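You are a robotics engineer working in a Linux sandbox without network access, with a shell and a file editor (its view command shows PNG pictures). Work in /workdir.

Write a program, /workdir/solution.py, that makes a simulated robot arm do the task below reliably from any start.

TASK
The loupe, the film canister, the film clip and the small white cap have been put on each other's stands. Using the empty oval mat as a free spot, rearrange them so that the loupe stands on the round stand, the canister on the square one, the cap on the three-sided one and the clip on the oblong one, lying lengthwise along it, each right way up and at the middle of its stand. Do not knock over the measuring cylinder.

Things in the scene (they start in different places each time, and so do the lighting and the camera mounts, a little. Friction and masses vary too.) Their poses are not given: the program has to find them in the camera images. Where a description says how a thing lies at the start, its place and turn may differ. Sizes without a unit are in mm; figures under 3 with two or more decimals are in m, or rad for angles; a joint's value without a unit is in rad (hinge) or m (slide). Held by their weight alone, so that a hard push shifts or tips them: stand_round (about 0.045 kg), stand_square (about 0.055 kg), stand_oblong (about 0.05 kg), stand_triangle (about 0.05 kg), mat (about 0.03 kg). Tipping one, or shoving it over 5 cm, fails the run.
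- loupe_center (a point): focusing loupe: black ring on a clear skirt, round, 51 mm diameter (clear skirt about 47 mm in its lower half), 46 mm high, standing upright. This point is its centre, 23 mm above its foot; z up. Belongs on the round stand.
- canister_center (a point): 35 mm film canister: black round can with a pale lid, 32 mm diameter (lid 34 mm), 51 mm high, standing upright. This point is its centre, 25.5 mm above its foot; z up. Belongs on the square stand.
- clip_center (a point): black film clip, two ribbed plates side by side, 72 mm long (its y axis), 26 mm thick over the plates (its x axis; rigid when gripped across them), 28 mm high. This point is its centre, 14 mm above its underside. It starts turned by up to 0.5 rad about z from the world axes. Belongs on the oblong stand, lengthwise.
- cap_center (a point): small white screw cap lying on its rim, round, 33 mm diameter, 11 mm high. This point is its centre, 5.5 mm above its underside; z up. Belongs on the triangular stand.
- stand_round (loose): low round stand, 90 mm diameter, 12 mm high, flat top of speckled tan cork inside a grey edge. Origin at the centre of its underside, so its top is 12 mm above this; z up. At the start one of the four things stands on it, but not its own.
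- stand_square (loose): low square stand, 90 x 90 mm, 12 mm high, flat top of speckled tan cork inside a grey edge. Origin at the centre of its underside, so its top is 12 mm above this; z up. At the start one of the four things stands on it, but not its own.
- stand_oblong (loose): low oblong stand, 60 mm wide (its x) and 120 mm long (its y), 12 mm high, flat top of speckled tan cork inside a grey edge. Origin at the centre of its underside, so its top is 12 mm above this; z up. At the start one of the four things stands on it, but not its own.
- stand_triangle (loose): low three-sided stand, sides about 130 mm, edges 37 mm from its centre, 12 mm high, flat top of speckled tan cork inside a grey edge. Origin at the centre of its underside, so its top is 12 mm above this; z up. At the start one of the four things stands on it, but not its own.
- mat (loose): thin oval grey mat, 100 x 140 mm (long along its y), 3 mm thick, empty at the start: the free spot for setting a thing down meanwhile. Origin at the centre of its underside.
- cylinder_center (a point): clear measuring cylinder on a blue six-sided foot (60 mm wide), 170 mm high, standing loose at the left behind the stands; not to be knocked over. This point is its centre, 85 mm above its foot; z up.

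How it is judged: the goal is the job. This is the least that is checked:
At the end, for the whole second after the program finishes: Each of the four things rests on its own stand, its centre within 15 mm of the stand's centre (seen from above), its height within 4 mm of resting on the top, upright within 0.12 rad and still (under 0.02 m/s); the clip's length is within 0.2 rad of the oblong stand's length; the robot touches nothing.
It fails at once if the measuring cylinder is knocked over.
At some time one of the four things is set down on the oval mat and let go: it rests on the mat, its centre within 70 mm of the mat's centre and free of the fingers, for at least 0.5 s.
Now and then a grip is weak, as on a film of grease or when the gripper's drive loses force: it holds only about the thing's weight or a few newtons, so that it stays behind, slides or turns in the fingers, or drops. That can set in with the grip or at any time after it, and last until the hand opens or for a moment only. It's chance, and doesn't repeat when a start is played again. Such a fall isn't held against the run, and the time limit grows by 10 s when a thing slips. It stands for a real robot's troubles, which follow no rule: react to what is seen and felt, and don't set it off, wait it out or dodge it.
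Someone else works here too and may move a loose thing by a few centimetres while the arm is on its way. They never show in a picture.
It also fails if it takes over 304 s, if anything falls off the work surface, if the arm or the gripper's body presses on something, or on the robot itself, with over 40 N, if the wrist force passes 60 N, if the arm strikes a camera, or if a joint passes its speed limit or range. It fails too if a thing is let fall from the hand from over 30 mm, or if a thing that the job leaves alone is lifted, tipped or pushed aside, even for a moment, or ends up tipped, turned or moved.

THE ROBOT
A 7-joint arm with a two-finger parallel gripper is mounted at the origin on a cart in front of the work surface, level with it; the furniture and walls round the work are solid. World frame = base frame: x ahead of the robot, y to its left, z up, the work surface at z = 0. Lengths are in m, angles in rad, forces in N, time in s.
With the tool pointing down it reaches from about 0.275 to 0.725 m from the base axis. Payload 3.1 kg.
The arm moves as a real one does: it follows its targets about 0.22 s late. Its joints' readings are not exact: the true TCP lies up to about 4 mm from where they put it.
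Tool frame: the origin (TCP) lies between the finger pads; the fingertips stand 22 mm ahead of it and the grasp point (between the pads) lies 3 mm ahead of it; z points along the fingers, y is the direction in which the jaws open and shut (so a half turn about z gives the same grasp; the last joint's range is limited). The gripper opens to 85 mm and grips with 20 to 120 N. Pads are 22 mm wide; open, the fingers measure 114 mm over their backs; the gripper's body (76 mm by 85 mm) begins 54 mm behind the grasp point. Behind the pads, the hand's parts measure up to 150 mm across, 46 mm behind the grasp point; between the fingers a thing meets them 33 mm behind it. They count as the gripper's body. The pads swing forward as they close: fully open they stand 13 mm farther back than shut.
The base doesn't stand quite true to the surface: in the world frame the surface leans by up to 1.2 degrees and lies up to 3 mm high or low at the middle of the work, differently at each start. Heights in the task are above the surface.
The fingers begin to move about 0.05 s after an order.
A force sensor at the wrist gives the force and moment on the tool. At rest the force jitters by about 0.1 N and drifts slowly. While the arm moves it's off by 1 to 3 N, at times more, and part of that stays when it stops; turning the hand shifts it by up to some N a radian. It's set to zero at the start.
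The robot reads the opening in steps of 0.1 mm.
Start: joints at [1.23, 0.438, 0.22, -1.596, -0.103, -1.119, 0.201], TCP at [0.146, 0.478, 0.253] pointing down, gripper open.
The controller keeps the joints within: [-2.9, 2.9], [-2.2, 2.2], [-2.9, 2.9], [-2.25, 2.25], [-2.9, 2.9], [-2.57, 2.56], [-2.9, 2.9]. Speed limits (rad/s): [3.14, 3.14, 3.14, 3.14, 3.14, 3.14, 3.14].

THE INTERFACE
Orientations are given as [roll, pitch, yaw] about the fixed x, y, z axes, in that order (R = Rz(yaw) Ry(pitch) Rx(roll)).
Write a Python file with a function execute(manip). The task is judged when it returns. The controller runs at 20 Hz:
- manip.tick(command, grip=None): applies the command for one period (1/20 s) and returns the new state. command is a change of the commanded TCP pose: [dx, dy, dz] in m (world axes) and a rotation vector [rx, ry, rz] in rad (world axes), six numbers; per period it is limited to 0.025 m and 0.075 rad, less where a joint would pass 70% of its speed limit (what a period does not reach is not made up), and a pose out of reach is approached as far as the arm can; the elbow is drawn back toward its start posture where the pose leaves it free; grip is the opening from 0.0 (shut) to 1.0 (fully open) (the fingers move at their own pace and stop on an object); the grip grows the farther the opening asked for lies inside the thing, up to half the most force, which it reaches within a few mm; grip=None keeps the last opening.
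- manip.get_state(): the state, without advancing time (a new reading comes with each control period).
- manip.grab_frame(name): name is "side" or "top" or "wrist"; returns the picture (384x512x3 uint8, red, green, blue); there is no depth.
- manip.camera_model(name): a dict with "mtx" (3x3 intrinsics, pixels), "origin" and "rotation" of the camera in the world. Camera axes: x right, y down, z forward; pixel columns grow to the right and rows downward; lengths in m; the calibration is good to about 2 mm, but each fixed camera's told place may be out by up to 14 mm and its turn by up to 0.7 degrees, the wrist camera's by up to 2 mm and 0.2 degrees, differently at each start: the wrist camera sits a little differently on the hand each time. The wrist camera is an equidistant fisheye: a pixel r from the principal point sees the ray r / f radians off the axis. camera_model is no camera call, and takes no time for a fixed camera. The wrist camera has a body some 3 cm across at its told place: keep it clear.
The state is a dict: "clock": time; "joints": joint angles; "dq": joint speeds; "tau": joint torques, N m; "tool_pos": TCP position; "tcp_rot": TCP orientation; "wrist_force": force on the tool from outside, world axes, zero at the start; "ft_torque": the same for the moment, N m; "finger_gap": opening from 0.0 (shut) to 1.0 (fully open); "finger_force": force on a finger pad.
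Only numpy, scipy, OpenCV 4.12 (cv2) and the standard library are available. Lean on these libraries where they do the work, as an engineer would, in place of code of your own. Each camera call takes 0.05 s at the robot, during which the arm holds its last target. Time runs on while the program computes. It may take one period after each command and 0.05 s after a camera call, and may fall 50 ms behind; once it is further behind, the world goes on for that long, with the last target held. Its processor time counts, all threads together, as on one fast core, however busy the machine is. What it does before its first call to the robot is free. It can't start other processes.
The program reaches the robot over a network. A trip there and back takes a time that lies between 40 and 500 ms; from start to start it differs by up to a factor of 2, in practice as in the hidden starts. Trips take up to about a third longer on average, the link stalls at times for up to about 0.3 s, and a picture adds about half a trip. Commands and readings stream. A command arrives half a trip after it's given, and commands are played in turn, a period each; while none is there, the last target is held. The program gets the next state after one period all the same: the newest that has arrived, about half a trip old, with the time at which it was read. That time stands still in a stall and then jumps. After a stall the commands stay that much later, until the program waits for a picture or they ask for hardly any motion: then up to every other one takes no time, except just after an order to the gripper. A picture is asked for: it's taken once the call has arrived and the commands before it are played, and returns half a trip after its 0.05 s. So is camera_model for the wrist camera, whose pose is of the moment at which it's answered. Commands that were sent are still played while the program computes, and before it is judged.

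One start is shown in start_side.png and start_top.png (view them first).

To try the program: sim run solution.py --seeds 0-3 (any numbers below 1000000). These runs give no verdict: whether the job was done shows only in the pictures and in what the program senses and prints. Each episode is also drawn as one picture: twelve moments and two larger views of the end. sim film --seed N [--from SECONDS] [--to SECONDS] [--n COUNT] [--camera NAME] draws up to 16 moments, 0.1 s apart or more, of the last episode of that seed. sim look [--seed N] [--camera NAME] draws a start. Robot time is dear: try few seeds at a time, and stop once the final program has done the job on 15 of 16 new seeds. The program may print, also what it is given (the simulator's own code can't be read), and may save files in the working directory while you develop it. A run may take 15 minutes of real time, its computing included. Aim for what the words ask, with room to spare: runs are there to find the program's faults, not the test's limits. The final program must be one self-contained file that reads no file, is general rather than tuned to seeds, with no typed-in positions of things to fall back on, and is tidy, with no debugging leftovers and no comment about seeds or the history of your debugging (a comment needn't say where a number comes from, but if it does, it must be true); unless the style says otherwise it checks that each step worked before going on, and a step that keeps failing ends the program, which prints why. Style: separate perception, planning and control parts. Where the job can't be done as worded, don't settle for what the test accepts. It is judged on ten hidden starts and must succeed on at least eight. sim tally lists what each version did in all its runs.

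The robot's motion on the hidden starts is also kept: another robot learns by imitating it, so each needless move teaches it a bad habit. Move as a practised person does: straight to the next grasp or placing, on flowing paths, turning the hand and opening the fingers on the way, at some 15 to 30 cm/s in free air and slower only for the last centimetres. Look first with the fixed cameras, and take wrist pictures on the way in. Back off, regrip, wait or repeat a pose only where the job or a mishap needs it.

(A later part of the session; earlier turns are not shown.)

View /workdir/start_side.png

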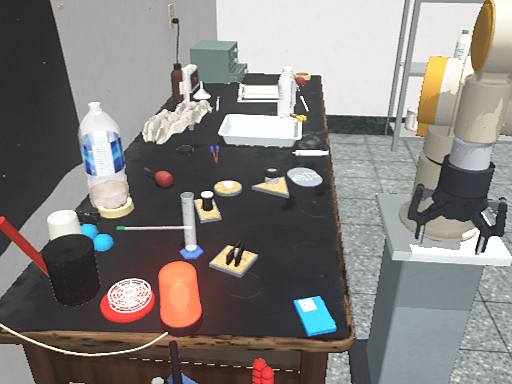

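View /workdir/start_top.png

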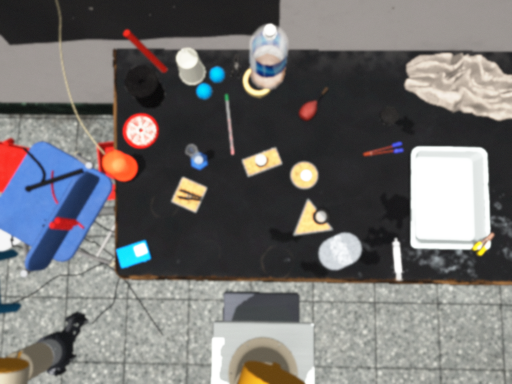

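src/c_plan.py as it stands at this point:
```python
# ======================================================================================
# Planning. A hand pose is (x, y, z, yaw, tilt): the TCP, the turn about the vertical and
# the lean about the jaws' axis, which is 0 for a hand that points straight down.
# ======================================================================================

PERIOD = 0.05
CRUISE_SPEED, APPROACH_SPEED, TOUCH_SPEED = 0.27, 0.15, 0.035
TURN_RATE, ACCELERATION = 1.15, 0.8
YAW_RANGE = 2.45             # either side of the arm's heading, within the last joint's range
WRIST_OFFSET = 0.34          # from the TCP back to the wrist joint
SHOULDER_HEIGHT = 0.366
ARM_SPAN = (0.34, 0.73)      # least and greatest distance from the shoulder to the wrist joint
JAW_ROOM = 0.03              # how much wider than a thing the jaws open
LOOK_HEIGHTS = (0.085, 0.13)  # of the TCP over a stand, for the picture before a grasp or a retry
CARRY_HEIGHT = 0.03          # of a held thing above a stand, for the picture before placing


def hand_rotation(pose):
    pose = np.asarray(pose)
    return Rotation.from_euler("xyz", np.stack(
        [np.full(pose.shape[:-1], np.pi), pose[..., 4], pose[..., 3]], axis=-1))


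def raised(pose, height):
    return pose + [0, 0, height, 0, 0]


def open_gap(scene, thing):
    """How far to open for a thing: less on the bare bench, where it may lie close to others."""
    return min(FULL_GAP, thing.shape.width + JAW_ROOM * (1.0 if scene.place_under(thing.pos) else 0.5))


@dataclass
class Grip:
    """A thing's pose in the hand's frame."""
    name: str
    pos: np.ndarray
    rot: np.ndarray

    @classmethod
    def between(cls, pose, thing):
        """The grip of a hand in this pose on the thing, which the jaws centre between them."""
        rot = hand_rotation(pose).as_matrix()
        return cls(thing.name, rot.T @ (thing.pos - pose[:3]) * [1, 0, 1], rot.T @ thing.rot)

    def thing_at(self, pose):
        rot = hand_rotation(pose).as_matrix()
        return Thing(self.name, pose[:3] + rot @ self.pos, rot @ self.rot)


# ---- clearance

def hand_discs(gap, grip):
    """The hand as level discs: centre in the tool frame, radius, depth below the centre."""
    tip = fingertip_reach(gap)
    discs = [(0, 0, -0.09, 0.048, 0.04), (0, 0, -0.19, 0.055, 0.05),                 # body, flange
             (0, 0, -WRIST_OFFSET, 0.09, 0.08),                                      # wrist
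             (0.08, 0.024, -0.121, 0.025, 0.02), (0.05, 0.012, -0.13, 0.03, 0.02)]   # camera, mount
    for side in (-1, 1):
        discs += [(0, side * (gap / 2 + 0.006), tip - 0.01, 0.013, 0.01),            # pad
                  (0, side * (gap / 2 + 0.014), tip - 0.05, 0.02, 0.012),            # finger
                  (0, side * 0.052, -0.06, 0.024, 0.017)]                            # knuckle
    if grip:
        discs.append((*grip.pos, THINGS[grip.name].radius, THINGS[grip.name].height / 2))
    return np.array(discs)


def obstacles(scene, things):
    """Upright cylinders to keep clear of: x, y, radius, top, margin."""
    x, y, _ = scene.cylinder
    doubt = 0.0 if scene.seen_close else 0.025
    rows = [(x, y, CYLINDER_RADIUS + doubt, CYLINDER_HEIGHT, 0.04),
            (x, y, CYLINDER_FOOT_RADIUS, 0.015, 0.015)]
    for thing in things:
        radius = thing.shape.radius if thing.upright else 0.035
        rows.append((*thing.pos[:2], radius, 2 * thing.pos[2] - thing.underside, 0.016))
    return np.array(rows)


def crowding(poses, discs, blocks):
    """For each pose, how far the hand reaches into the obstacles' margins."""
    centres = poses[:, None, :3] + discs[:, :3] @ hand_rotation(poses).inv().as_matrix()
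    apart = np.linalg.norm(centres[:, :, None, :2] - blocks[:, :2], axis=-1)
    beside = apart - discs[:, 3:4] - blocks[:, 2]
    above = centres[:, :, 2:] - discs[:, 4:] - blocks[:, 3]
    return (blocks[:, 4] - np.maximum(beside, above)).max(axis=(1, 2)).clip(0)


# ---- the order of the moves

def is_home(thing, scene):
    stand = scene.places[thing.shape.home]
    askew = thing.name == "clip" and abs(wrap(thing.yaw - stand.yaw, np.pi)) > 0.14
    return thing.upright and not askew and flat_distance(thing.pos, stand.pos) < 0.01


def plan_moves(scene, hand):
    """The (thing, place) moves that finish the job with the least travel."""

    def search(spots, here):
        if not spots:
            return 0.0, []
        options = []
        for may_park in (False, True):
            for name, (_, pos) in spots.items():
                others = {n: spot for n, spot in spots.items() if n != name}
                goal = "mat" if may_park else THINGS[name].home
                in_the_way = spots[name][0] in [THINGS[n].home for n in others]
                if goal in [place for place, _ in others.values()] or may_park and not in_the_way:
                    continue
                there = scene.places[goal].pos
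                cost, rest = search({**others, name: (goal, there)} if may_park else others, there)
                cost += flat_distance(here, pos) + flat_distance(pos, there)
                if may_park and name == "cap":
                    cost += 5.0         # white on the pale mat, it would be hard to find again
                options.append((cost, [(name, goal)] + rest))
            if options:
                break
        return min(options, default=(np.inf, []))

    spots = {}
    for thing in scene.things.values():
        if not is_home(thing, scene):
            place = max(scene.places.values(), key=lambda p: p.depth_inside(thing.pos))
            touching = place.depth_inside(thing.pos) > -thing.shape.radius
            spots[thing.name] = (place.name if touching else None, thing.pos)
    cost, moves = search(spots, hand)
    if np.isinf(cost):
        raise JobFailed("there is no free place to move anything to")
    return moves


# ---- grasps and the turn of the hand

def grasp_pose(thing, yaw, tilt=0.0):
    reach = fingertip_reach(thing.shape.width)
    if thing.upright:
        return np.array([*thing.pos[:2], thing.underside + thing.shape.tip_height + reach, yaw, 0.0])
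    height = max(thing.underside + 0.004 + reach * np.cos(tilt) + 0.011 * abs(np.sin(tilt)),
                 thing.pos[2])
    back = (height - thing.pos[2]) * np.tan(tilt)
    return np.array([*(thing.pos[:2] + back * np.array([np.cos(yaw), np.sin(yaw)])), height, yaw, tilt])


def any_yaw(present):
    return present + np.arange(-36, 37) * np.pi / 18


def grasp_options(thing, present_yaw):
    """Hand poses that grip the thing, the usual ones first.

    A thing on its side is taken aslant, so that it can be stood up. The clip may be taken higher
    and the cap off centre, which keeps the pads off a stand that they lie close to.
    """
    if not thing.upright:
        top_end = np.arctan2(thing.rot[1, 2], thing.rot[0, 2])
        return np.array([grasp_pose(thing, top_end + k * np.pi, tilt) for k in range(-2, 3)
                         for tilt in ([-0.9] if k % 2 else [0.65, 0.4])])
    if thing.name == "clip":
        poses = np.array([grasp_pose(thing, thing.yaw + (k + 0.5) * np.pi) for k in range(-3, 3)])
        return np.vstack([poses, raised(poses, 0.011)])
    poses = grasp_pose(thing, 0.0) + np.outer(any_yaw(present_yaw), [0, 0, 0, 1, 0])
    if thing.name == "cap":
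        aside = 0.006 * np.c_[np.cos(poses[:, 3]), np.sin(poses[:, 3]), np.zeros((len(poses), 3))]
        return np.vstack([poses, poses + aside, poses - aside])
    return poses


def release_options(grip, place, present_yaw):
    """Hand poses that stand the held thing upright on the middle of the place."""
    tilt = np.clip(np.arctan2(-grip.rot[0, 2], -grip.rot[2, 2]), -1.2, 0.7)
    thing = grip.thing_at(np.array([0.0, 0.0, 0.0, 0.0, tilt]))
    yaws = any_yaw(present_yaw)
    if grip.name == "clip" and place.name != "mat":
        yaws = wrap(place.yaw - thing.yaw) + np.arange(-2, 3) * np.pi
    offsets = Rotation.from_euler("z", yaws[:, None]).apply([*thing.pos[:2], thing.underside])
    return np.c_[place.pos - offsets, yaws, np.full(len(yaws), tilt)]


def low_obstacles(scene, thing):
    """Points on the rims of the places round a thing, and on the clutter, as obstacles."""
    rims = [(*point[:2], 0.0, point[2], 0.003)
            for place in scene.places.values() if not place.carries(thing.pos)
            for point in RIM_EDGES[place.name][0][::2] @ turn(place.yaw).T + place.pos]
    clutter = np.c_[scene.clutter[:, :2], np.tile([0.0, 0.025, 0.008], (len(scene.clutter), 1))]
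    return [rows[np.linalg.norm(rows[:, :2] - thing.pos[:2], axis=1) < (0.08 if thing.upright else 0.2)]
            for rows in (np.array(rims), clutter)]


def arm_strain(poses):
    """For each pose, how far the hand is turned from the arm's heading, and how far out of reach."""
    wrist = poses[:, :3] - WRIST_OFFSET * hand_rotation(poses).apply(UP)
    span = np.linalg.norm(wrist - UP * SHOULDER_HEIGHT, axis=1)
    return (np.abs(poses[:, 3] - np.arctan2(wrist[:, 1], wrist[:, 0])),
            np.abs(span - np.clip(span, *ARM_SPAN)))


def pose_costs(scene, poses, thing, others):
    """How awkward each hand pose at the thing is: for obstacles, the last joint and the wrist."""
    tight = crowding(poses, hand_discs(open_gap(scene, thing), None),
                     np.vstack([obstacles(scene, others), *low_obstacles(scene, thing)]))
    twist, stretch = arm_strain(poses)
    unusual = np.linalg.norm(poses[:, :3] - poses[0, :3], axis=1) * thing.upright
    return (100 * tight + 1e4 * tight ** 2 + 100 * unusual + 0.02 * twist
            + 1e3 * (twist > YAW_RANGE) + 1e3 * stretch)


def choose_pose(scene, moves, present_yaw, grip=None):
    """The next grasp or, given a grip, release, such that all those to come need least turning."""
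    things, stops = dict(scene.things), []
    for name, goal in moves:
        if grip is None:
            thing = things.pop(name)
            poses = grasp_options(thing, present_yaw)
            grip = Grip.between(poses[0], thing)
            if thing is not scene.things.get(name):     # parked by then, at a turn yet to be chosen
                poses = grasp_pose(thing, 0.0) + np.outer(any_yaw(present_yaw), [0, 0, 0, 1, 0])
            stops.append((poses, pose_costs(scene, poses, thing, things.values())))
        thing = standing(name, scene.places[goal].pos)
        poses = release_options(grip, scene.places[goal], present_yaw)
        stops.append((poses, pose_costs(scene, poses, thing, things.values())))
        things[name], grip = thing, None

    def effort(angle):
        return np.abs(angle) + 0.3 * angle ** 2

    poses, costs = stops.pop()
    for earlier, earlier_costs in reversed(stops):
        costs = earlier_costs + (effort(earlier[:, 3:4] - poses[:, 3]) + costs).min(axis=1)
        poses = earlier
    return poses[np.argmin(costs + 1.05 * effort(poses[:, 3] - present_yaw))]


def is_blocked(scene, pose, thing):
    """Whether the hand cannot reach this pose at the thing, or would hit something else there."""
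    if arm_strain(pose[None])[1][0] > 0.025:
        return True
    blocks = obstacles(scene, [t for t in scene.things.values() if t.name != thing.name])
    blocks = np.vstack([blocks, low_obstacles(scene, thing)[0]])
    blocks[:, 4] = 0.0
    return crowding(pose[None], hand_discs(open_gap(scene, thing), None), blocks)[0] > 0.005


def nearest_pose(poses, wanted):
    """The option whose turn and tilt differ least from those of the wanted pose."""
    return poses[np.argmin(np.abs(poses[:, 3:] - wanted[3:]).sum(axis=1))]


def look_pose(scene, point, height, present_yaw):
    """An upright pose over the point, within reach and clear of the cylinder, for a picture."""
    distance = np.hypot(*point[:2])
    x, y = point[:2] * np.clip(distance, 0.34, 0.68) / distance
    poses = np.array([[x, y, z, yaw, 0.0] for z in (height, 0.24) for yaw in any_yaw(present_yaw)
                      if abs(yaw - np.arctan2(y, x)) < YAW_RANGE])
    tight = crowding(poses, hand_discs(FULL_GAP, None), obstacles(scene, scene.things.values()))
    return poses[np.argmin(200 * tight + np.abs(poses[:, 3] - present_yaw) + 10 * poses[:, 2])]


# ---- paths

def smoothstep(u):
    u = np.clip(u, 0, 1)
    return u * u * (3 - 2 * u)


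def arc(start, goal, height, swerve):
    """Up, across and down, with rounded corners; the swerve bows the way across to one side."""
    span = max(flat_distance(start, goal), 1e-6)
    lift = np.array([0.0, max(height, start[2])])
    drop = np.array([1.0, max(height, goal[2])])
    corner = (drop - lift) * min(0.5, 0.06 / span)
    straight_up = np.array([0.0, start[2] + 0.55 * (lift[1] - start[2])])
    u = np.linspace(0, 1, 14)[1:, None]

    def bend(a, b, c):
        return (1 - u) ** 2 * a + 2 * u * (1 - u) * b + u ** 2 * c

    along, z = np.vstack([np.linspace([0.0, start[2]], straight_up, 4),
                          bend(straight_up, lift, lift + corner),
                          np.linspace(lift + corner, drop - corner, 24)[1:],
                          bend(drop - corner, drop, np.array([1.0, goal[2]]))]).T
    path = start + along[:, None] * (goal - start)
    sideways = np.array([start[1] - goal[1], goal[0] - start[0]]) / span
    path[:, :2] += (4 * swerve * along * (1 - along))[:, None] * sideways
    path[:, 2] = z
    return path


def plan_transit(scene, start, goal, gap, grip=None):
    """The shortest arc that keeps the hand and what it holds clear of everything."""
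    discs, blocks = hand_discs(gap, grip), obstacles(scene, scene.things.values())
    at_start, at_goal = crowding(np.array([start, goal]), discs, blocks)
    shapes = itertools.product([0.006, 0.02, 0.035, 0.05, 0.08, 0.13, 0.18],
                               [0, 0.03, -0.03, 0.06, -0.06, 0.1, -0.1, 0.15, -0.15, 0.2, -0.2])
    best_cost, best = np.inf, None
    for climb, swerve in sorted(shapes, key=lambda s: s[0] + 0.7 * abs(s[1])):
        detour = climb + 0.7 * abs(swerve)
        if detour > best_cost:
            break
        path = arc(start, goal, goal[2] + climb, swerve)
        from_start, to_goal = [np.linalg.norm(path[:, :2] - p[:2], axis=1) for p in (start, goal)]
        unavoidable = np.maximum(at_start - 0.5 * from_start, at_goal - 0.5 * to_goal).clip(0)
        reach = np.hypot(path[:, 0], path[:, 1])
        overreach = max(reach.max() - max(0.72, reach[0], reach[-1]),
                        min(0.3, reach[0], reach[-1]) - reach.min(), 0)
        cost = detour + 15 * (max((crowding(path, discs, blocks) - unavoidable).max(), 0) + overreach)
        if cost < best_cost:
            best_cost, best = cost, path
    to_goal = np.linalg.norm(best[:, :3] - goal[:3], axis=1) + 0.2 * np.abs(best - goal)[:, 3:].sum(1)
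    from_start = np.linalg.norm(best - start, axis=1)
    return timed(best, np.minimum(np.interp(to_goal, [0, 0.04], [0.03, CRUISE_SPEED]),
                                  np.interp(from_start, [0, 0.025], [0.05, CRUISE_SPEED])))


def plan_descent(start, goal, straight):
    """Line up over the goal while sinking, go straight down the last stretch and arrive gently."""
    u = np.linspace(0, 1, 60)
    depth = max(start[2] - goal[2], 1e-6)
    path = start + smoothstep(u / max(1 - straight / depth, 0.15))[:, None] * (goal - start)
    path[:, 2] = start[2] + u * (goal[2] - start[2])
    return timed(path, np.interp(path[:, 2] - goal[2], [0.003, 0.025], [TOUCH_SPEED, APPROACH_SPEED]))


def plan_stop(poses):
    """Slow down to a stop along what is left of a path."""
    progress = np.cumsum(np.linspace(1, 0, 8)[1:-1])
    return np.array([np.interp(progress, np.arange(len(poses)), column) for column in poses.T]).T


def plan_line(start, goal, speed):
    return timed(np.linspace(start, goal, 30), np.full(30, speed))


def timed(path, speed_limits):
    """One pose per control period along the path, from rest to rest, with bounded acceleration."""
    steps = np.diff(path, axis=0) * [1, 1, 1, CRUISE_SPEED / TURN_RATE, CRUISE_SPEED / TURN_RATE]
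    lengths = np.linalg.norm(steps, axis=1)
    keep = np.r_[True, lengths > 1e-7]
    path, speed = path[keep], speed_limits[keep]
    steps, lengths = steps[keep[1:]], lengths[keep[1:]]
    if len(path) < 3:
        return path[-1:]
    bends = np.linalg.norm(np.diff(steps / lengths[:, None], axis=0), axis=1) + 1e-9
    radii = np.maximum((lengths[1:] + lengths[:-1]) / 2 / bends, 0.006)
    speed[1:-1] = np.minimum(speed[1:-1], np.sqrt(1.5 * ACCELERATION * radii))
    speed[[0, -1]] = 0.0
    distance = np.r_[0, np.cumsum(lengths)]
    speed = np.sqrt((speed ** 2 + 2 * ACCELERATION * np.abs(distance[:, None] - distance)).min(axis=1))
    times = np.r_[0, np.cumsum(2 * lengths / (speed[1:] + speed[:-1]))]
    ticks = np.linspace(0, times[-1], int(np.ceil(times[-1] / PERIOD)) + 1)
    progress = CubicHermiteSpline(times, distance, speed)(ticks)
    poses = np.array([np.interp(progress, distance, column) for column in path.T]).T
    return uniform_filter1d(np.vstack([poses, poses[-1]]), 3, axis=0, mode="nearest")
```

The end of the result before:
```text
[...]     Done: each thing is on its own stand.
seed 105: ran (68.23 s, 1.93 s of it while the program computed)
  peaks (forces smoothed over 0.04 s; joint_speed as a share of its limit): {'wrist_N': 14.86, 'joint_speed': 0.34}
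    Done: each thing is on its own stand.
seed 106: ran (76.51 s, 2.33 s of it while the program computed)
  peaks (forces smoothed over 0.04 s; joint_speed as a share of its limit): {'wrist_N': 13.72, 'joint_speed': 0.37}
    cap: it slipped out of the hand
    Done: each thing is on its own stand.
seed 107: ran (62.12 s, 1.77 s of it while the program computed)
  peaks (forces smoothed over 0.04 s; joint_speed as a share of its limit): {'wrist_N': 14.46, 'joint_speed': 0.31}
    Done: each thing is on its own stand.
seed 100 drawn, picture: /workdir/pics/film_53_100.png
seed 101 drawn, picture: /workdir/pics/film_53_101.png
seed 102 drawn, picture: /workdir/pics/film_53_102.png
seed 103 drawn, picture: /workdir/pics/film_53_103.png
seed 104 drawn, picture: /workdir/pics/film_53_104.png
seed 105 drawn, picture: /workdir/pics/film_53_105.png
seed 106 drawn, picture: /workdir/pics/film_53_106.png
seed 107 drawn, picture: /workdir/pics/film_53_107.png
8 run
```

```bash
cd /workdir; sim film --seed 101 --from 20 --to 24.2 --n 12 --camera wrist; sim film --seed 101 --from 20 --to 24.2 --n 12 --camera side; sim tally | tail -30
```

```bash
cd /workdir; cat src/d_ctrl.py src/e_job.py
```

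```text
picture: /workdir/pics/part_0_101.png
picture: /workdir/pics/part_1_101.png
versions 1-2: 3 runs
version 3, touch.py: 3 runs, on seeds 3-5; peak wrist force 49 N, highest fall 0 mm, largest shift of a thing to be left alone 0 mm
version 4, dev.py: 4 runs, on seeds 0-3; peak wrist force 48 N, highest fall 1 mm, largest shift of a thing to be left alone 0 mm
version 5, dev.py: 4 runs, on seeds 0-3; peak wrist force 45 N, highest fall 1 mm, largest shift of a thing to be left alone 1 mm
version 6, dbl.py: 1 runs, on seeds 0; peak wrist force 2 N, highest fall 0 mm, largest shift of a thing to be left alone 0 mm
version 7, dev.py: 4 runs, on seeds 1-4; peak wrist force 15 N, highest fall 0 mm, largest shift of a thing to be left alone 1 mm
version 8, dev.py: 5 runs, on seeds 5-9; peak wrist force 14 N, highest fall 5 mm, largest shift of a thing to be left alone 3 mm
version 9, inj.py: 2 runs, on seeds 9-10; peak wrist force 25 N, highest fall 28 mm, largest shift of a thing to be left alone 12 mm
version 10, inj.py: 4 runs, on seeds 9-12; peak wrist force 24 N, highest fall 55 mm, largest shift of a thing to be left alone 1 mm
version 11, dev.py: 9 runs, on seeds 13-20,25; peak wrist force 32 N, highest fall 3 mm, largest shift of a thing to be left alone 2 mm
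version 12, mv.py: 3 runs, on seeds 19-21; peak wrist force 19 N, highest fall 1 mm, largest shift of a thing to be left alone 0 mm
version 13, inj.py: 3 runs, on seeds 11-13; peak wrist force 26 N, highest fall 53 mm, largest shift of a thing to be left alone 20 mm
version 14, solution.py as it stands: 8 runs, on seeds 100-107; peak wrist force 61 N, highest fall 7 mm, largest shift of a thing to be left alone 3 mm
```

```text
# ======================================================================================
# Control
# ======================================================================================

ARM_LAG_TICKS = 5            # the arm follows its targets this late
REPLY_TICKS = 32             # time enough for the jaws to move and for the reading to come back
JAW_SPEED = 0.145
SQUEEZE = 0.012              # how far inside a thing the jaws are sent
FIRM_FORCE, FULL_FORCE = 15.0, 56.0      # on a pad
BUMP_FORCE = 10.0            # at the wrist


class Arm:
    """Streams hand poses and jaw openings to the robot, and reads its sensors."""

    def __init__(self, manip):
        self.manip = manip
        self.fixed_cameras = {name: manip.camera_model(name) for name in ("top", "side")}
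        camera = manip.camera_model("wrist")
        self.state = manip.get_state()
        to_tool = Rotation.from_euler("xyz", self.state["tcp_rot"]).inv()
        self.wrist_mtx = camera["mtx"]
        self.wrist_pos = to_tool.apply(camera["origin"] - self.state["tool_pos"])
        self.wrist_rot = (to_tool * Rotation.from_euler("xyz", camera["rotation"])).as_matrix()
        self.pose = np.r_[self.state["tool_pos"], self.state["tcp_rot"][2], 0.0]    # the target
        self.rotation = to_tool.inv()
        self.asked_gap = FULL_GAP
        self.trims = 0
        self.felt_slip = False       # at any time since the jaws last closed
        self.grasp_pose = self.last_held_at = self.firm_gap = None

    @property
    def gap(self):
        return self.state["finger_gap"] * FULL_GAP

    @property
    def force(self):
        return self.state["wrist_force"]

    def step(self, pose):
        rotation = hand_rotation(pose)
        change = np.r_[pose[:3] - self.pose[:3], (rotation * self.rotation.inv()).as_rotvec()]
        self.state = self.manip.tick(change, self.asked_gap / FULL_GAP)
        self.pose, self.rotation = np.array(pose), rotation
        self.feel_grip()

    def feel_grip(self):
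        """Note where a thing was last felt, and any fading of the force or creep of the jaws."""
        if self.state["finger_force"] > 0.2 or self.gap > self.asked_gap + SQUEEZE - 0.005:
            self.last_held_at = self.state["tool_pos"]
        if self.firm_gap is None and self.state["finger_force"] > FULL_FORCE:
            self.firm_gap = self.gap
        self.felt_slip |= self.weak_grip() or abs(self.gap - (self.firm_gap or self.gap)) > 0.0008

    def follow(self, poses, until=lambda: False):
        """Play the poses. Returns True if the condition cut that short."""
        for pose in poses:
            self.step(pose)
            if until():
                return True
        return False

    def hold(self, ticks, until=lambda: False):
        return self.follow([self.pose] * ticks, until)

    def bump_guard(self):
        """A test for a push on the hand that was not there when this was called."""
        before = self.force.copy()
        return lambda: np.linalg.norm(self.force - before) > BUMP_FORCE

    def lost_grip(self):
        """Whether the jaws have closed as far as asked, which a thing between them would prevent."""
        return self.gap < self.asked_gap + 0.003

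    def weak_grip(self):
        return self.state["finger_force"] < FIRM_FORCE

    def grasp(self, descent, width):
        """Go down and close on a thing. Returns the pose in which it was gripped."""
        bumped = self.bump_guard()
        if self.follow(descent, bumped) or self.hold(2, bumped):
            raise Mishap("the hand bumped into something")
        self.grasp_pose = self.pose
        gripped_at = self.close(width)
        if self.weak_grip() and not self.lost_grip():
            gripped_at = self.regrip(width)
        if self.lost_grip():
            raise Mishap("the jaws closed on nothing")
        if self.gap > width + 0.01:
            raise Mishap("the jaws were blocked")
        return np.r_[gripped_at, self.pose[3:]]

    def regrip(self, width):
        """Renew a weak grip on a thing that has hardly left its support."""
        self.follow(plan_line(self.pose, raised(self.grasp_pose, 0.001), APPROACH_SPEED))
        self.hold(ARM_LAG_TICKS)
        self.open(width, width + 0.015)
        return self.close(width)

    def close(self, width):
        """Close until the grip is felt. Returns where the TCP was as the pads met the thing.

        The pads swing forward as they squeeze, so the hand eases up just as they meet the thing,
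        which they would otherwise press down.
        """
        closing_ticks = (self.asked_gap - width) / JAW_SPEED / PERIOD + 2
        self.asked_gap = width - SQUEEZE
        self.hold(max(0, round(closing_ticks) - ARM_LAG_TICKS))
        self.follow([raised(self.pose, 0.0018), raised(self.pose, 0.0035)])
        met_at = self.state["tool_pos"]
        for _ in range(REPLY_TICKS):
            self.hold(1)
            met_at = min(self.state["tool_pos"], met_at, key=lambda pos: pos[2])
            if not self.weak_grip() or self.lost_grip():
                break
        self.felt_slip, self.firm_gap = False, None
        return met_at

    def open(self, width, gap):
        """Open until the thing is free. Returns whether it had been in the hand until then."""
        self.asked_gap, was_held = min(gap, FULL_GAP), True
        for _ in range(2 * REPLY_TICKS):
            self.hold(1)
            was_held &= self.gap > width - SQUEEZE + 0.003
            if self.gap > width + 0.006:
                return was_held
        raise JobFailed("the gripper does not open")

    def release(self, descent, width, gap):
        """Go down and let go. Returns whether the thing was held all the way and met nothing."""
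        bumped = self.bump_guard()
        stopped = self.follow(descent, lambda: bumped() or self.lost_grip())
        self.hold(0 if stopped else ARM_LAG_TICKS)
        return self.open(width, gap) and not stopped

    def trim_target(self):
        """Commands are changes only, so the target's true value is learnt from where the arm rests."""
        if np.abs(self.state["dq"]).max() < 0.06:
            error = self.state["tool_pos"] - self.pose[:3]
            self.trims = 1 if np.linalg.norm(error) > 0.005 else self.trims + 1
            self.pose[:3] += error / self.trims
            if self.trims == 1:
                self.rotation = Rotation.from_euler("xyz", self.state["tcp_rot"])

    def fixed_view(self, name):
        camera = self.fixed_cameras[name]
        return View(self.manip.grab_frame(name), camera["mtx"], camera["origin"],
                    Rotation.from_euler("xyz", camera["rotation"]).as_matrix())

    def wrist_view(self):
        """A wrist picture, taken as soon as the arm has caught up with its target."""
        self.hold(ARM_LAG_TICKS + 2)
        image = self.manip.grab_frame("wrist")
        self.state = self.manip.get_state()
        tcp = self.state["tool_pos"]
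        self.trim_target()
        self.feel_grip()
        rot = Rotation.from_euler("xyz", self.state["tcp_rot"]).as_matrix()
        return View(even_exposure(remove_haze(image)), self.wrist_mtx, tcp + rot @ self.wrist_pos,
                    rot @ self.wrist_rot, fisheye=True, blockers=hand_blockers(tcp, rot, self.gap))


# ======================================================================================
# The job
# ======================================================================================

MAX_TRIES = 5                # for one move
MAX_MOVES = 14
TIME_LIMIT = 285.0           # no new try is begun after this
RELEASE_GAP = 0.0015         # left under a thing, so that it is not pressed onto its stand


class Job:
    def __init__(self, manip):
        self.arm = Arm(manip)
        self.scene = survey(self.arm.fixed_view("top"), self.arm.fixed_view("side"))
        self.tracker = Tracker(self.scene)
        self.unsure = {"cap", "canister"}       # two white discs from above, until one is seen close
        self.fallen = set()

    def run(self):
        for _ in range(MAX_MOVES):
            moves = plan_moves(self.scene, self.arm.pose) or self.final_check()
            if not moves:
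                return
            self.move(moves)
        raise JobFailed("the things do not stay on their stands")

    def move(self, moves):
        """Make the first of the moves, finding the thing again after each mishap."""
        name, goal = moves[0]
        for attempt in range(MAX_TRIES):
            if self.arm.state["clock"] > TIME_LIMIT:
                raise JobFailed("time has run out")
            try:
                grip = self.pick(moves, LOOK_HEIGHTS[attempt % 2])
                if grip:
                    self.put(grip, moves)
                return
            except Mishap as mishap:
                print(f"{name}: {mishap}")
                self.find_again(name)
                thing, place = self.scene.things[name], self.scene.places[goal]
                if goal == "mat" and thing.upright and place.depth_inside(thing.pos) > 0.025:
                    return
                if goal != "mat" and is_home(thing, self.scene):
                    return
        raise JobFailed(f"the {name} could not be moved to the {goal} place in {MAX_TRIES} tries")

    def travel(self, goal, gap):
        """Move the empty hand, setting the jaws on the way."""
        arm = self.arm
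        path = plan_transit(self.scene, arm.pose, goal, max(arm.asked_gap, gap))
        arm.follow(path[:len(path) // 2])
        arm.asked_gap = gap
        arm.follow(path[len(path) // 2:])

    # ---- picking up

    def pick(self, moves, look_height):
        """Grip the first move's thing. Returns None if a close look calls for a new plan."""
        arm, scene, name = self.arm, self.scene, moves[0][0]
        for _ in range(3):
            thing = scene.things[name]
            grasp = choose_pose(scene, moves, arm.pose[3])
            self.travel(np.r_[thing.pos[:2], thing.underside + look_height, grasp[3], 0.0],
                        open_gap(scene, thing))
            view = arm.wrist_view()
            match = self.look_at(view, name)
            if name in self.unsure and self.swap_if_mistaken(view, match):
                return None
            half_hidden = match.in_view < 0.8 and match.score > Tracker.FAIR_SCORE
            if not (half_hidden or self.tracker.believes(match)):
                raise Mishap("it is not where it was")
            thing = scene.things[name] = match.thing
            if not half_hidden and flat_distance(thing.pos, arm.pose) < 0.045:
                break
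        else:
            raise Mishap("there is no clear view of it")
        if moves[0][1] != "mat" and is_home(thing, scene):
            return None

        grasp = nearest_pose(grasp_options(thing, arm.pose[3]), grasp)
        if name in self.fallen or is_blocked(scene, grasp, thing):
            grasp = choose_pose(scene, moves, arm.pose[3])
        if is_blocked(scene, grasp, thing):
            raise Mishap("there is no room for the hand")
        arm.asked_gap = open_gap(scene, thing)
        if np.abs(grasp - arm.pose)[3:].max() > 0.35:
            self.travel(raised(grasp, 0.06), arm.asked_gap)
        grasp = raised(grasp, min(scene.height_doubt(grasp), thing.shape.overlap / 5))
        descent = plan_descent(arm.pose, grasp, thing.shape.overlap + 0.004)
        gripped_at = arm.grasp(descent, thing.shape.width)
        return Grip.between(gripped_at, scene.things.pop(name))

    def look_at(self, view, name):
        scene = self.scene
        place = scene.place_under(scene.things[name].pos)
        self.tracker.observe(view, place and place.name)
        if name in self.fallen:
            return self.tracker.match_any_way_up(view, scene.things[name], 0.03)
        return self.tracker.match_thing(view, scene.things[name], 0.06)

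    def swap_if_mistaken(self, view, match):
        """Exchange the cap and the canister in the scene if the other one fits the picture better."""
        things, name = self.scene.things, match.thing.name
        other, = self.unsure - {name}
        self.unsure = set()
        feet = {n: np.r_[things[n].pos[:2], things[n].underside] for n in (name, other)}
        swapped = {**things, name: standing(name, feet[other]), other: standing(other, feet[name])}
        rival = Tracker(replace(self.scene, things=swapped)).match_thing(view, swapped[other], 0.04)
        mistaken = rival.evidence > match.evidence and rival.score > Tracker.SURE_SCORE
        if mistaken:
            things.update(swapped)
        return mistaken

    # ---- setting down

    def carry(self, grip, goal):
        """Move the held thing. A grip that fades as the lift begins is renewed on the spot."""
        arm, shape = self.arm, THINGS[grip.name]

        def fades_early():
            lift = np.linalg.norm(arm.pose[:3] - arm.grasp_pose[:3])
            return arm.weak_grip() and lift < min(shape.overlap - 0.003, 0.022)

        for may_regrip in (True, True, False):
            path = plan_transit(self.scene, arm.pose, goal, arm.gap, grip)
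            for index, pose in enumerate(path):
                arm.step(pose)
                if arm.lost_grip():
                    arm.follow(plan_stop(path[index:]))
                    self.lose(grip, "it slipped out of the hand")
                if may_regrip and fades_early():
                    print(f"{grip.name}: the grip feels weak")
                    arm.regrip(arm.asked_gap + SQUEEZE)
                    break
            else:
                return

    def lose(self, grip, reason):
        """Expect the thing below where it was last felt, and give up this try."""
        thing = grip.thing_at(np.r_[self.arm.last_held_at, self.arm.pose[3:]])
        self.scene.things[grip.name] = replace(thing, rot=turn(thing.yaw))
        self.scene.settle()
        raise Mishap(reason)

    def put(self, grip, moves):
        arm, scene, goal = self.arm, self.scene, moves[0][1]
        width = arm.asked_gap + SQUEEZE
        if abs(arm.pose[4]) > 0.2:
            arm.follow(plan_line(arm.pose, raised(arm.pose, 0.05), APPROACH_SPEED))
        for height in CARRY_HEIGHT + np.array([0.0, 0.05, 0.11]):
            release = choose_pose(scene, moves, arm.pose[3], grip)
            self.carry(grip, np.r_[raised(release, height + 0.02 * abs(release[4]))[:4], 0.0])
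            view = arm.wrist_view()
            if arm.lost_grip():
                self.lose(grip, "it slipped out of the hand")
            pose = np.r_[arm.state["tool_pos"], arm.pose[3:]]
            held = grip.thing_at(pose)
            if goal in self.tracker.observe(view, goal, held):
                break
        else:
            raise JobFailed(f"the {goal} place cannot be found")

        seen = self.tracker.match_held(view, held, hand_rotation(pose).apply([0, 1, 0]),
                                       arm.felt_slip)
        shifted = seen.score < Tracker.FAIR_SCORE or seen.thing.underside < held.underside - 0.001
        if shifted:
            print(f"{grip.name}: it may have shifted in the hand")
        if seen.score > Tracker.FAIR_SCORE:
            grip = Grip.between(pose, seen.thing)
        options = release_options(grip, scene.places[goal], arm.pose[3])
        room = RELEASE_GAP * (2.5 if shifted or arm.felt_slip else 1) + scene.height_doubt(release)
        release = raised(nearest_pose(options, release), room)
        if abs(release[4]) > 0.2:
            self.carry(grip, raised(release, 0.045))
        set_down = arm.release(plan_descent(arm.pose, release, 0.01), width, width + JAW_ROOM)
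        if not set_down:
            self.lose(grip, "it was not set down cleanly")
        scene.things[grip.name] = grip.thing_at(release)
        scene.settle()
        if abs(release[4]) > 0.2:
            arm.follow(plan_line(arm.pose, raised(arm.pose, 0.06), APPROACH_SPEED))
        self.fallen.discard(grip.name)
        if shifted or abs(release[4]) > 0.2:
            self.find_again(grip.name)      # after trouble, see that it really stands there

    # ---- checks and recovery

    def find_again(self, name):
        """Look for a thing: first where it should be, then all over the work."""
        arm, scene = self.arm, self.scene
        thing = scene.things[name]
        self.fallen.add(name)
        if arm.asked_gap < thing.shape.width and not arm.lost_grip():
            arm.open(thing.shape.width, thing.shape.width + JAW_ROOM / 2)
        spots = [(thing.pos, 0.14), (thing.pos, 0.24)]
        for place in scene.places.values():
            if all(flat_distance(place.pos, point) > 0.12 for point, _ in spots):
                spots.append((place.pos, 0.24))
        for point, height in spots:
            self.travel(look_pose(scene, point, height, arm.pose[3]), FULL_GAP)
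            view = arm.wrist_view()
            del scene.things[name]
            self.tracker.observe(view)
            match = self.tracker.match_fallen(view, thing)
            scene.things[name] = match.thing if match else thing
            if match:
                return
        raise JobFailed(f"the {name} cannot be found")

    def final_check(self):
        """Lift the hand clear and see that all is in place. Returns the moves still needed."""
        arm, scene = self.arm, self.scene
        if arm.pose[2] < 0.12:
            self.travel(np.r_[arm.pose[:2], 0.16, arm.pose[3], 0.0], arm.asked_gap)
        view = arm.wrist_view()
        below = scene.place_under(arm.pose[:3])
        stands = self.tracker.observe(view, below and below.name)
        doubted = {name for name, thing in scene.things.items() if thing.shape.home not in stands
                   or refine_thing(view, scene, thing).score < Tracker.SURE_SCORE}
        seen_amiss = {name for name in doubted if THINGS[name].home in stands}
        for camera in ("top", "side"):
            if doubted:
                view = arm.fixed_view(camera)
                verdicts = {name: looks_home(view, scene, name) for name in doubted}
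                doubted -= {name for name, home in verdicts.items() if home}
                seen_amiss |= {name for name, home in verdicts.items() if home is not None}
        for name in sorted(doubted & seen_amiss):
            print(f"{name}: it does not look in place")
            self.find_again(name)
        return plan_moves(scene, arm.pose)


def execute(manip):
    try:
        Job(manip).run()
        print("Done: each thing is on its own stand.")
    except JobFailed as failure:
        print(f"Stopped: {failure}.")
```

View /workdir/pics/part_0_101.png

View /workdir/pics/part_1_101.png

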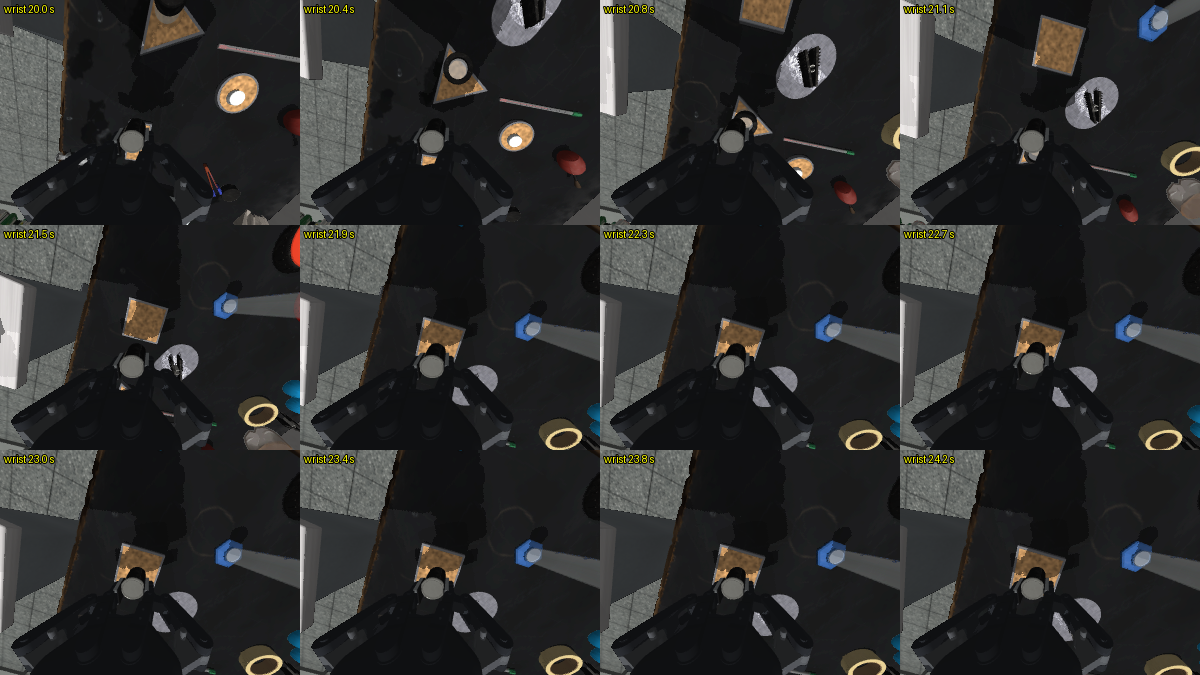

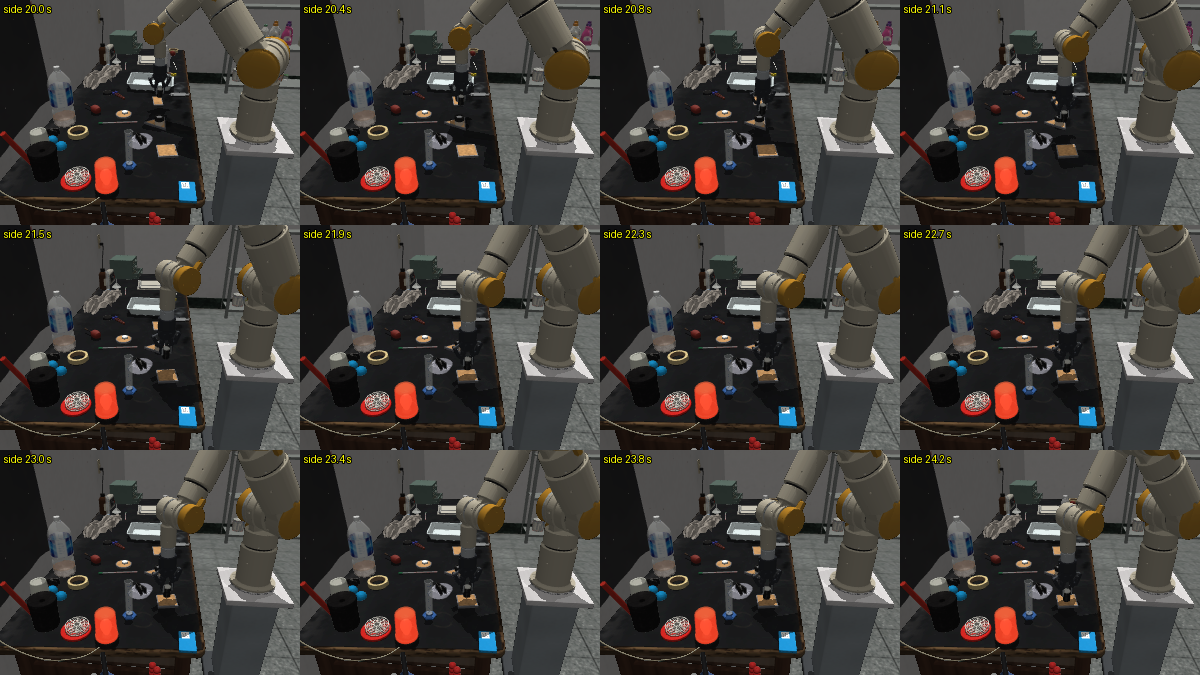

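```bash
cd /workdir; sim film --seed 101 --from 22.1 --to 23.0 --n 4 --camera wrist;  sim film --seed 101 --from 22.7 --to 24.2 --n 16 --camera wrist; cat src/b_perc.py | sed -n '/def match_held/,/^    def [a-z_]*(self.*$/p' | head -60; grep -n "def plan_descent" -A28 src/c_plan.py
```

```text
picture: /workdir/pics/part_2_101.png
picture: /workdir/pics/part_3_101.png
    def match_held(self, view, thing, jaw_axis, felt_slip):
        """The held thing as it now sits: it may have slid down, or swung between the pads."""
        def attempt(slide, swings, radius):
            finder = ThingFinder(view, self.scene, replace(thing, pos=thing.pos - UP * slide),
                                 radius, 0.001)
            return max((finder.match(Rotation.from_rotvec(swing * jaw_axis).as_matrix() @ thing.rot)
                        for swing in swings), key=lambda m: m.score)

        as_gripped = attempt(0.0, [0.0], 0.007)
        in_place = flat_distance(as_gripped.thing.pos, thing.pos) < 0.004
        if as_gripped.score > 0.5 and in_place and not felt_slip:
            return as_gripped
        shifted = max((attempt(slide, np.linspace(-0.6, 0.6, 7), 0.005)
                       for slide in np.linspace(0, 0.85 * thing.shape.overlap, 8)),
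                      key=lambda m: m.score)
        margin = 0.06 if felt_slip or not in_place else 0.2
        return shifted if shifted.score > as_gripped.score + margin else as_gripped


315:def plan_descent(start, goal, straight):
316-    """Line up over the goal while sinking, go straight down the last stretch and arrive gently."""
317-    u = np.linspace(0, 1, 60)
318-    depth = max(start[2] - goal[2], 1e-6)
319-    path = start + smoothstep(u / max(1 - straight / depth, 0.15))[:, None] * (goal - start)
320-    path[:, 2] = start[2] + u * (goal[2] - start[2])
321-    return timed(path, np.interp(path[:, 2] - goal[2], [0.003, 0.025], [TOUCH_SPEED, APPROACH_SPEED]))
322-
323-
324-def plan_stop(poses):
325-    """Slow down to a stop along what is left of a path."""
326-    progress = np.cumsum(np.linspace(1, 0, 8)[1:-1])
327-    return np.array([np.interp(progress, np.arange(len(poses)), column) for column in poses.T]).T
328-
329-
330-def plan_line(start, goal, speed):
331-    return timed(np.linspace(start, goal, 30), np.full(30, speed))
332-
333-
334-def timed(path, speed_limits):
335-    """One pose per control period along the path, from rest to rest, with bounded acceleration."""
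336-    steps = np.diff(path, axis=0) * [1, 1, 1, CRUISE_SPEED / TURN_RATE, CRUISE_SPEED / TURN_RATE]
337-    lengths = np.linalg.norm(steps, axis=1)
338-    keep = np.r_[True, lengths > 1e-7]
339-    path, speed = path[keep], speed_limits[keep]
340-    steps, lengths = steps[keep[1:]], lengths[keep[1:]]
341-    if len(path) < 3:
342-        return path[-1:]
343-    bends = np.linalg.norm(np.diff(steps / lengths[:, None], axis=0), axis=1) + 1e-9
```

View /workdir/pics/part_2_101.png

View /workdir/pics/part_3_101.png

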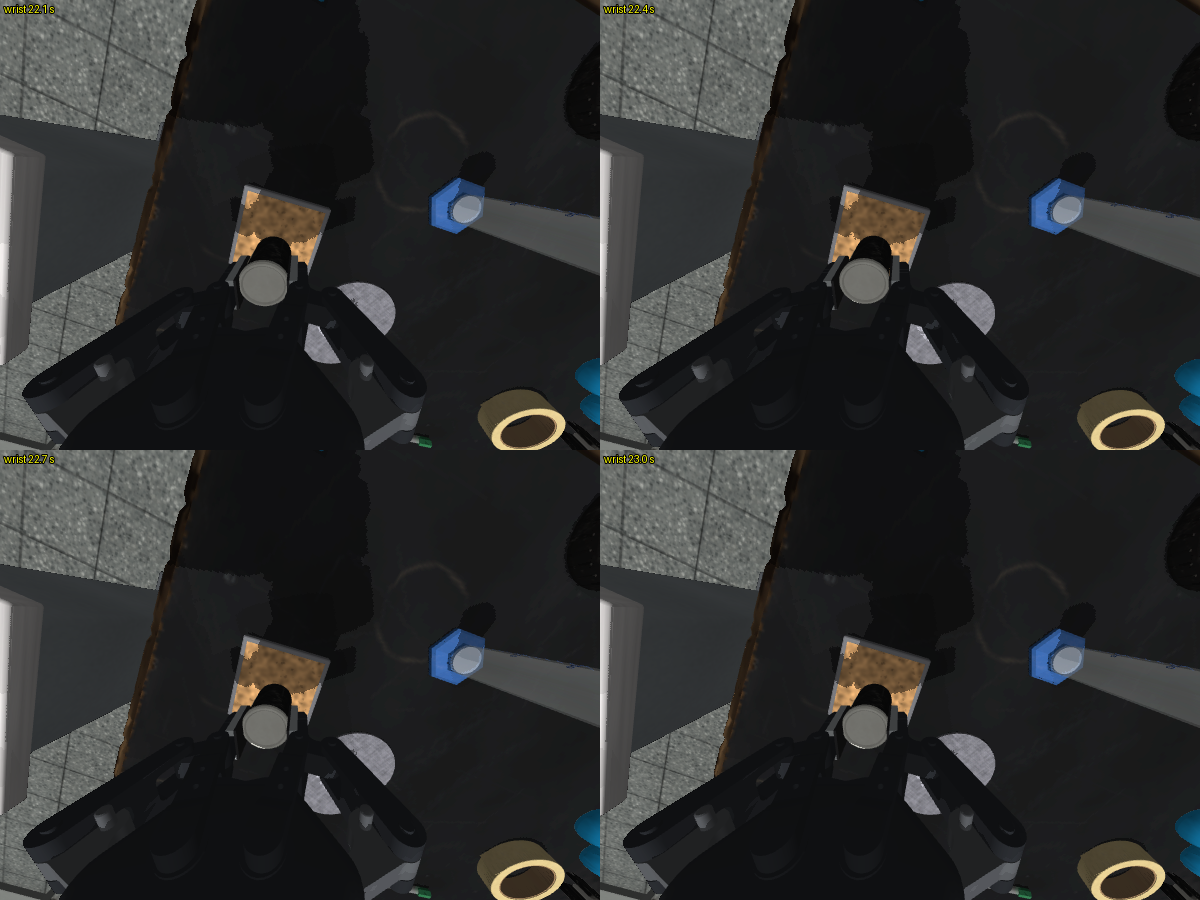

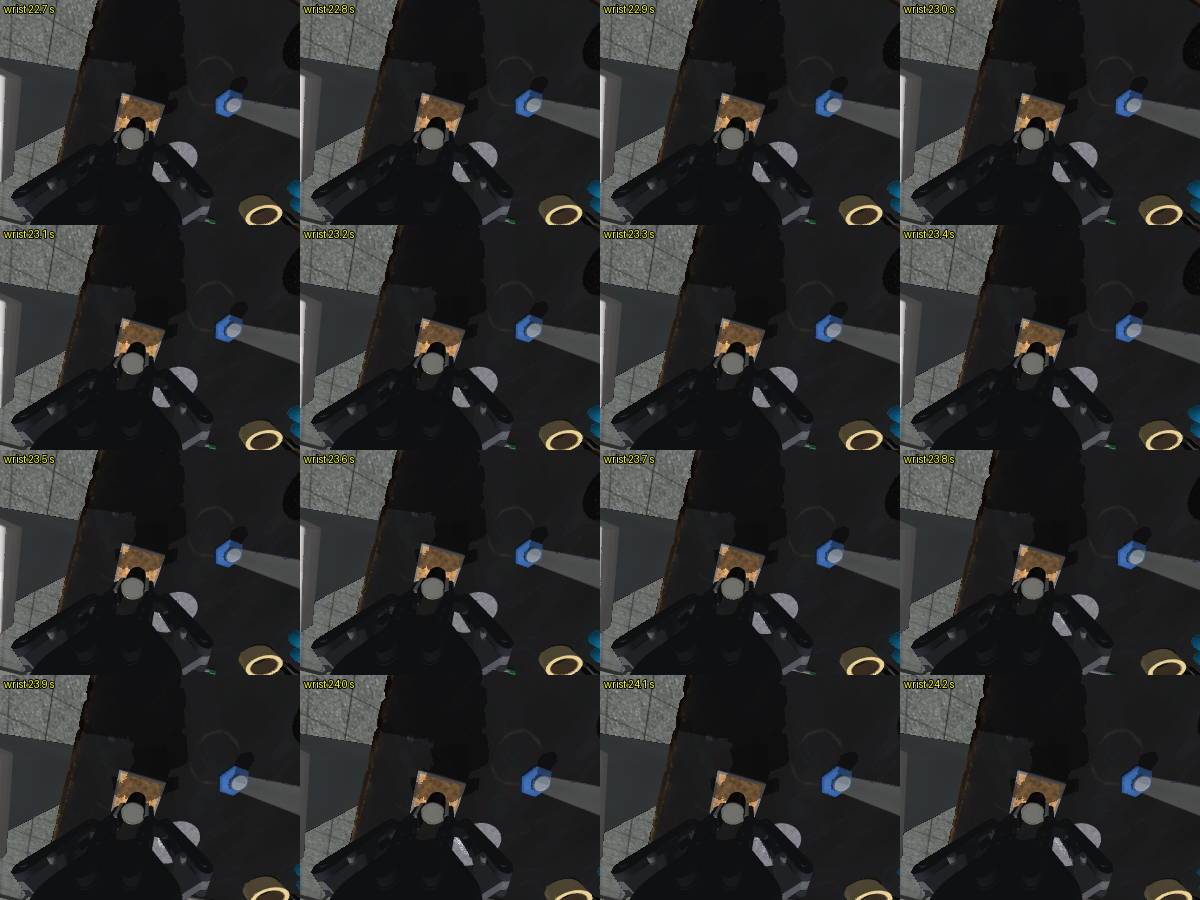

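```bash
cd /workdir; cat solution.py > ease.py; cat >> ease.py <<'E'

_release = Arm.release
def release(self, descent, width, gap):
    self.follow(descent[:len(descent)//2]); self.hold(10)
    g0 = self.gap
    out = [(12, round(self.state["finger_force"],1), round(self.gap*1e3,1))]
    for d in (4, 3, 2, 1.5, 1, 0.5, 0, -0.5, -1, -1.5,-2):
        self.asked_gap = g0 - d/1e3
        self.hold(16)
        out.append((d, round(self.state["finger_force"],1), round(self.gap*1e3,1)))
        if self.state["finger_force"] < 16: break
    print("width", width, [tuple(map(float,o)) for o in out])
    f = []
    for p in list(plan_descent(self.pose, raised(descent[-1], -0.005), 0.01)) + [None]*16:
        self.step(self.pose if p is None else p); f.append(int(round(self.force[2])))
    print("press", f, self.state["finger_force"])
    self.open(width, gap)
    return True
Arm.release = release
E
sim run ease.py --seeds 101
```

```text
seed 101: ran (118.57 s, 1.77 s of it while the program computed)
  peaks (forces smoothed over 0.04 s; joint_speed as a share of its limit): {'wrist_N': 54.64, 'joint_speed': 0.32}
  printed:
    width 0.023 [(12.0, 58.4, 19.6), (4.0, 58.4, 19.6), (3.0, 58.4, 19.6), (2.0, 58.4, 19.6), (1.5, 58.4, 19.6), (1.0, 58.4, 19.6), (0.5, 58.4, 19.6), (0.0, 49.8, 19.8), (-0.5, 35.7, 20.2), (-1.0, 22.8, 20.7), (-1.5, 11.5, 21.1)]
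    press [0, 0, 0, 0, 0, 0, 0, 0, 0, 0, 0, 0, 0, 0, 0, 0, 0, 0, 0, 0, -1, -1, 19, 23, 18, 16] 9.717803914099932
    width 0.033 [(12.0, 59.3, 31.5), (4.0, 59.3, 31.5), (3.0, 59.3, 31.5), (2.0, 59.3, 31.5), (1.5, 14.1, 33.2)]
    press [0, -1, 0, 0, 0, 0, 0, 0, 0, 0, 0, 0, 0, 0, 0, 0, 0, 0, 0, 0, 0, 2, 20, 36, 40, 44] 57.45231036096811
    width 0.023 [(12.0, 58.3, 19.6), (4.0, 58.3, 19.6), (3.0, 58.3, 19.6), (2.0, 58.3, 19.6), (1.5, 58.3, 19.6), (1.0, 58.3, 19.6), (0.5, 58.3, 19.6), (0.0, 51.0, 19.8), (-0.5, 36.9, 20.3), (-1.0, 23.8, 20.7), (-1.5, 12.2, 21.1)]
    press [0, 0, 0, 0, 0, 0, 0, 0, 0, 0, 0, 0, -1, 0, 0, 0, 0, 0, 1, 0, 0, -1, 0, 12, 23, 20] 12.804187695292057
    width 0.05099999999999999 [(12.0, 61.7, 47.7), (4.0, 61.7, 47.7), (3.0, 61.7, 47.8), (2.0, 61.7, 47.8), (1.5, 61.7, 47.8), (1.0, 61.7, 47.8), (0.5, 61.7, 47.8), (0.0, 55.9, 47.9), (-0.5, 35.2, 48.3), (-1.0, 17.0, 48.7), (-1.5, 3.7, 49.2)]
    press [-1, -1, 0, 0, -1, -1, 0, -1, -1, -1, -1, -1, -1, -1, 0, 0, -1, 0, 1, 0, 0, 0, 8, 9, 9, 9] 4.904780016586301
    width 0.033 [(12.0, 59.1, 28.1), (4.0, 59.1, 28.1), (3.0, 59.1, 28.1), (2.0, 59.1, 28.1), (1.5, 59.1, 28.1), (1.0, 59.1, 28.1), (0.5, 59.1, 28.1), (0.0, 55.4, 28.3), (-0.5, 46.1, 28.8), (-1.0, 37.1, 29.2), (-1.5, 28.5, 29.7), (-2.0, 20.3, 30.2)]
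    press [0, 0, 0, 0, 0, 0, 0, 0, 0, 0, 0, 0, 0, 0, 0, 0, 0, 0, 0, 1, 0, 0, 32, 42, 39, 40] 26.36458403459983
    width 0.05099999999999999 [(12.0, 61.7, 47.8), (4.0, 61.7, 47.8), (3.0, 61.7, 47.8), (2.0, 61.7, 47.8), (1.5, 61.7, 47.8), (1.0, 61.7, 47.8), (0.5, 61.7, 47.8), (0.0, 51.0, 48.0), (-0.5, 30.9, 48.4), (-1.0, 13.8, 48.9)]
    press [0, -1, -1, 0, 0, 0, 0, 0, 0, 0, -1, 0, 0, -1, -1, -1, -1, 0, 1, 1, 0, -1, 7, 27, 29, 27] 15.39715885804668
    Done: each thing is on its own stand.
seed 101 drawn, picture: /workdir/pics/film_54_101.png
1 run
```

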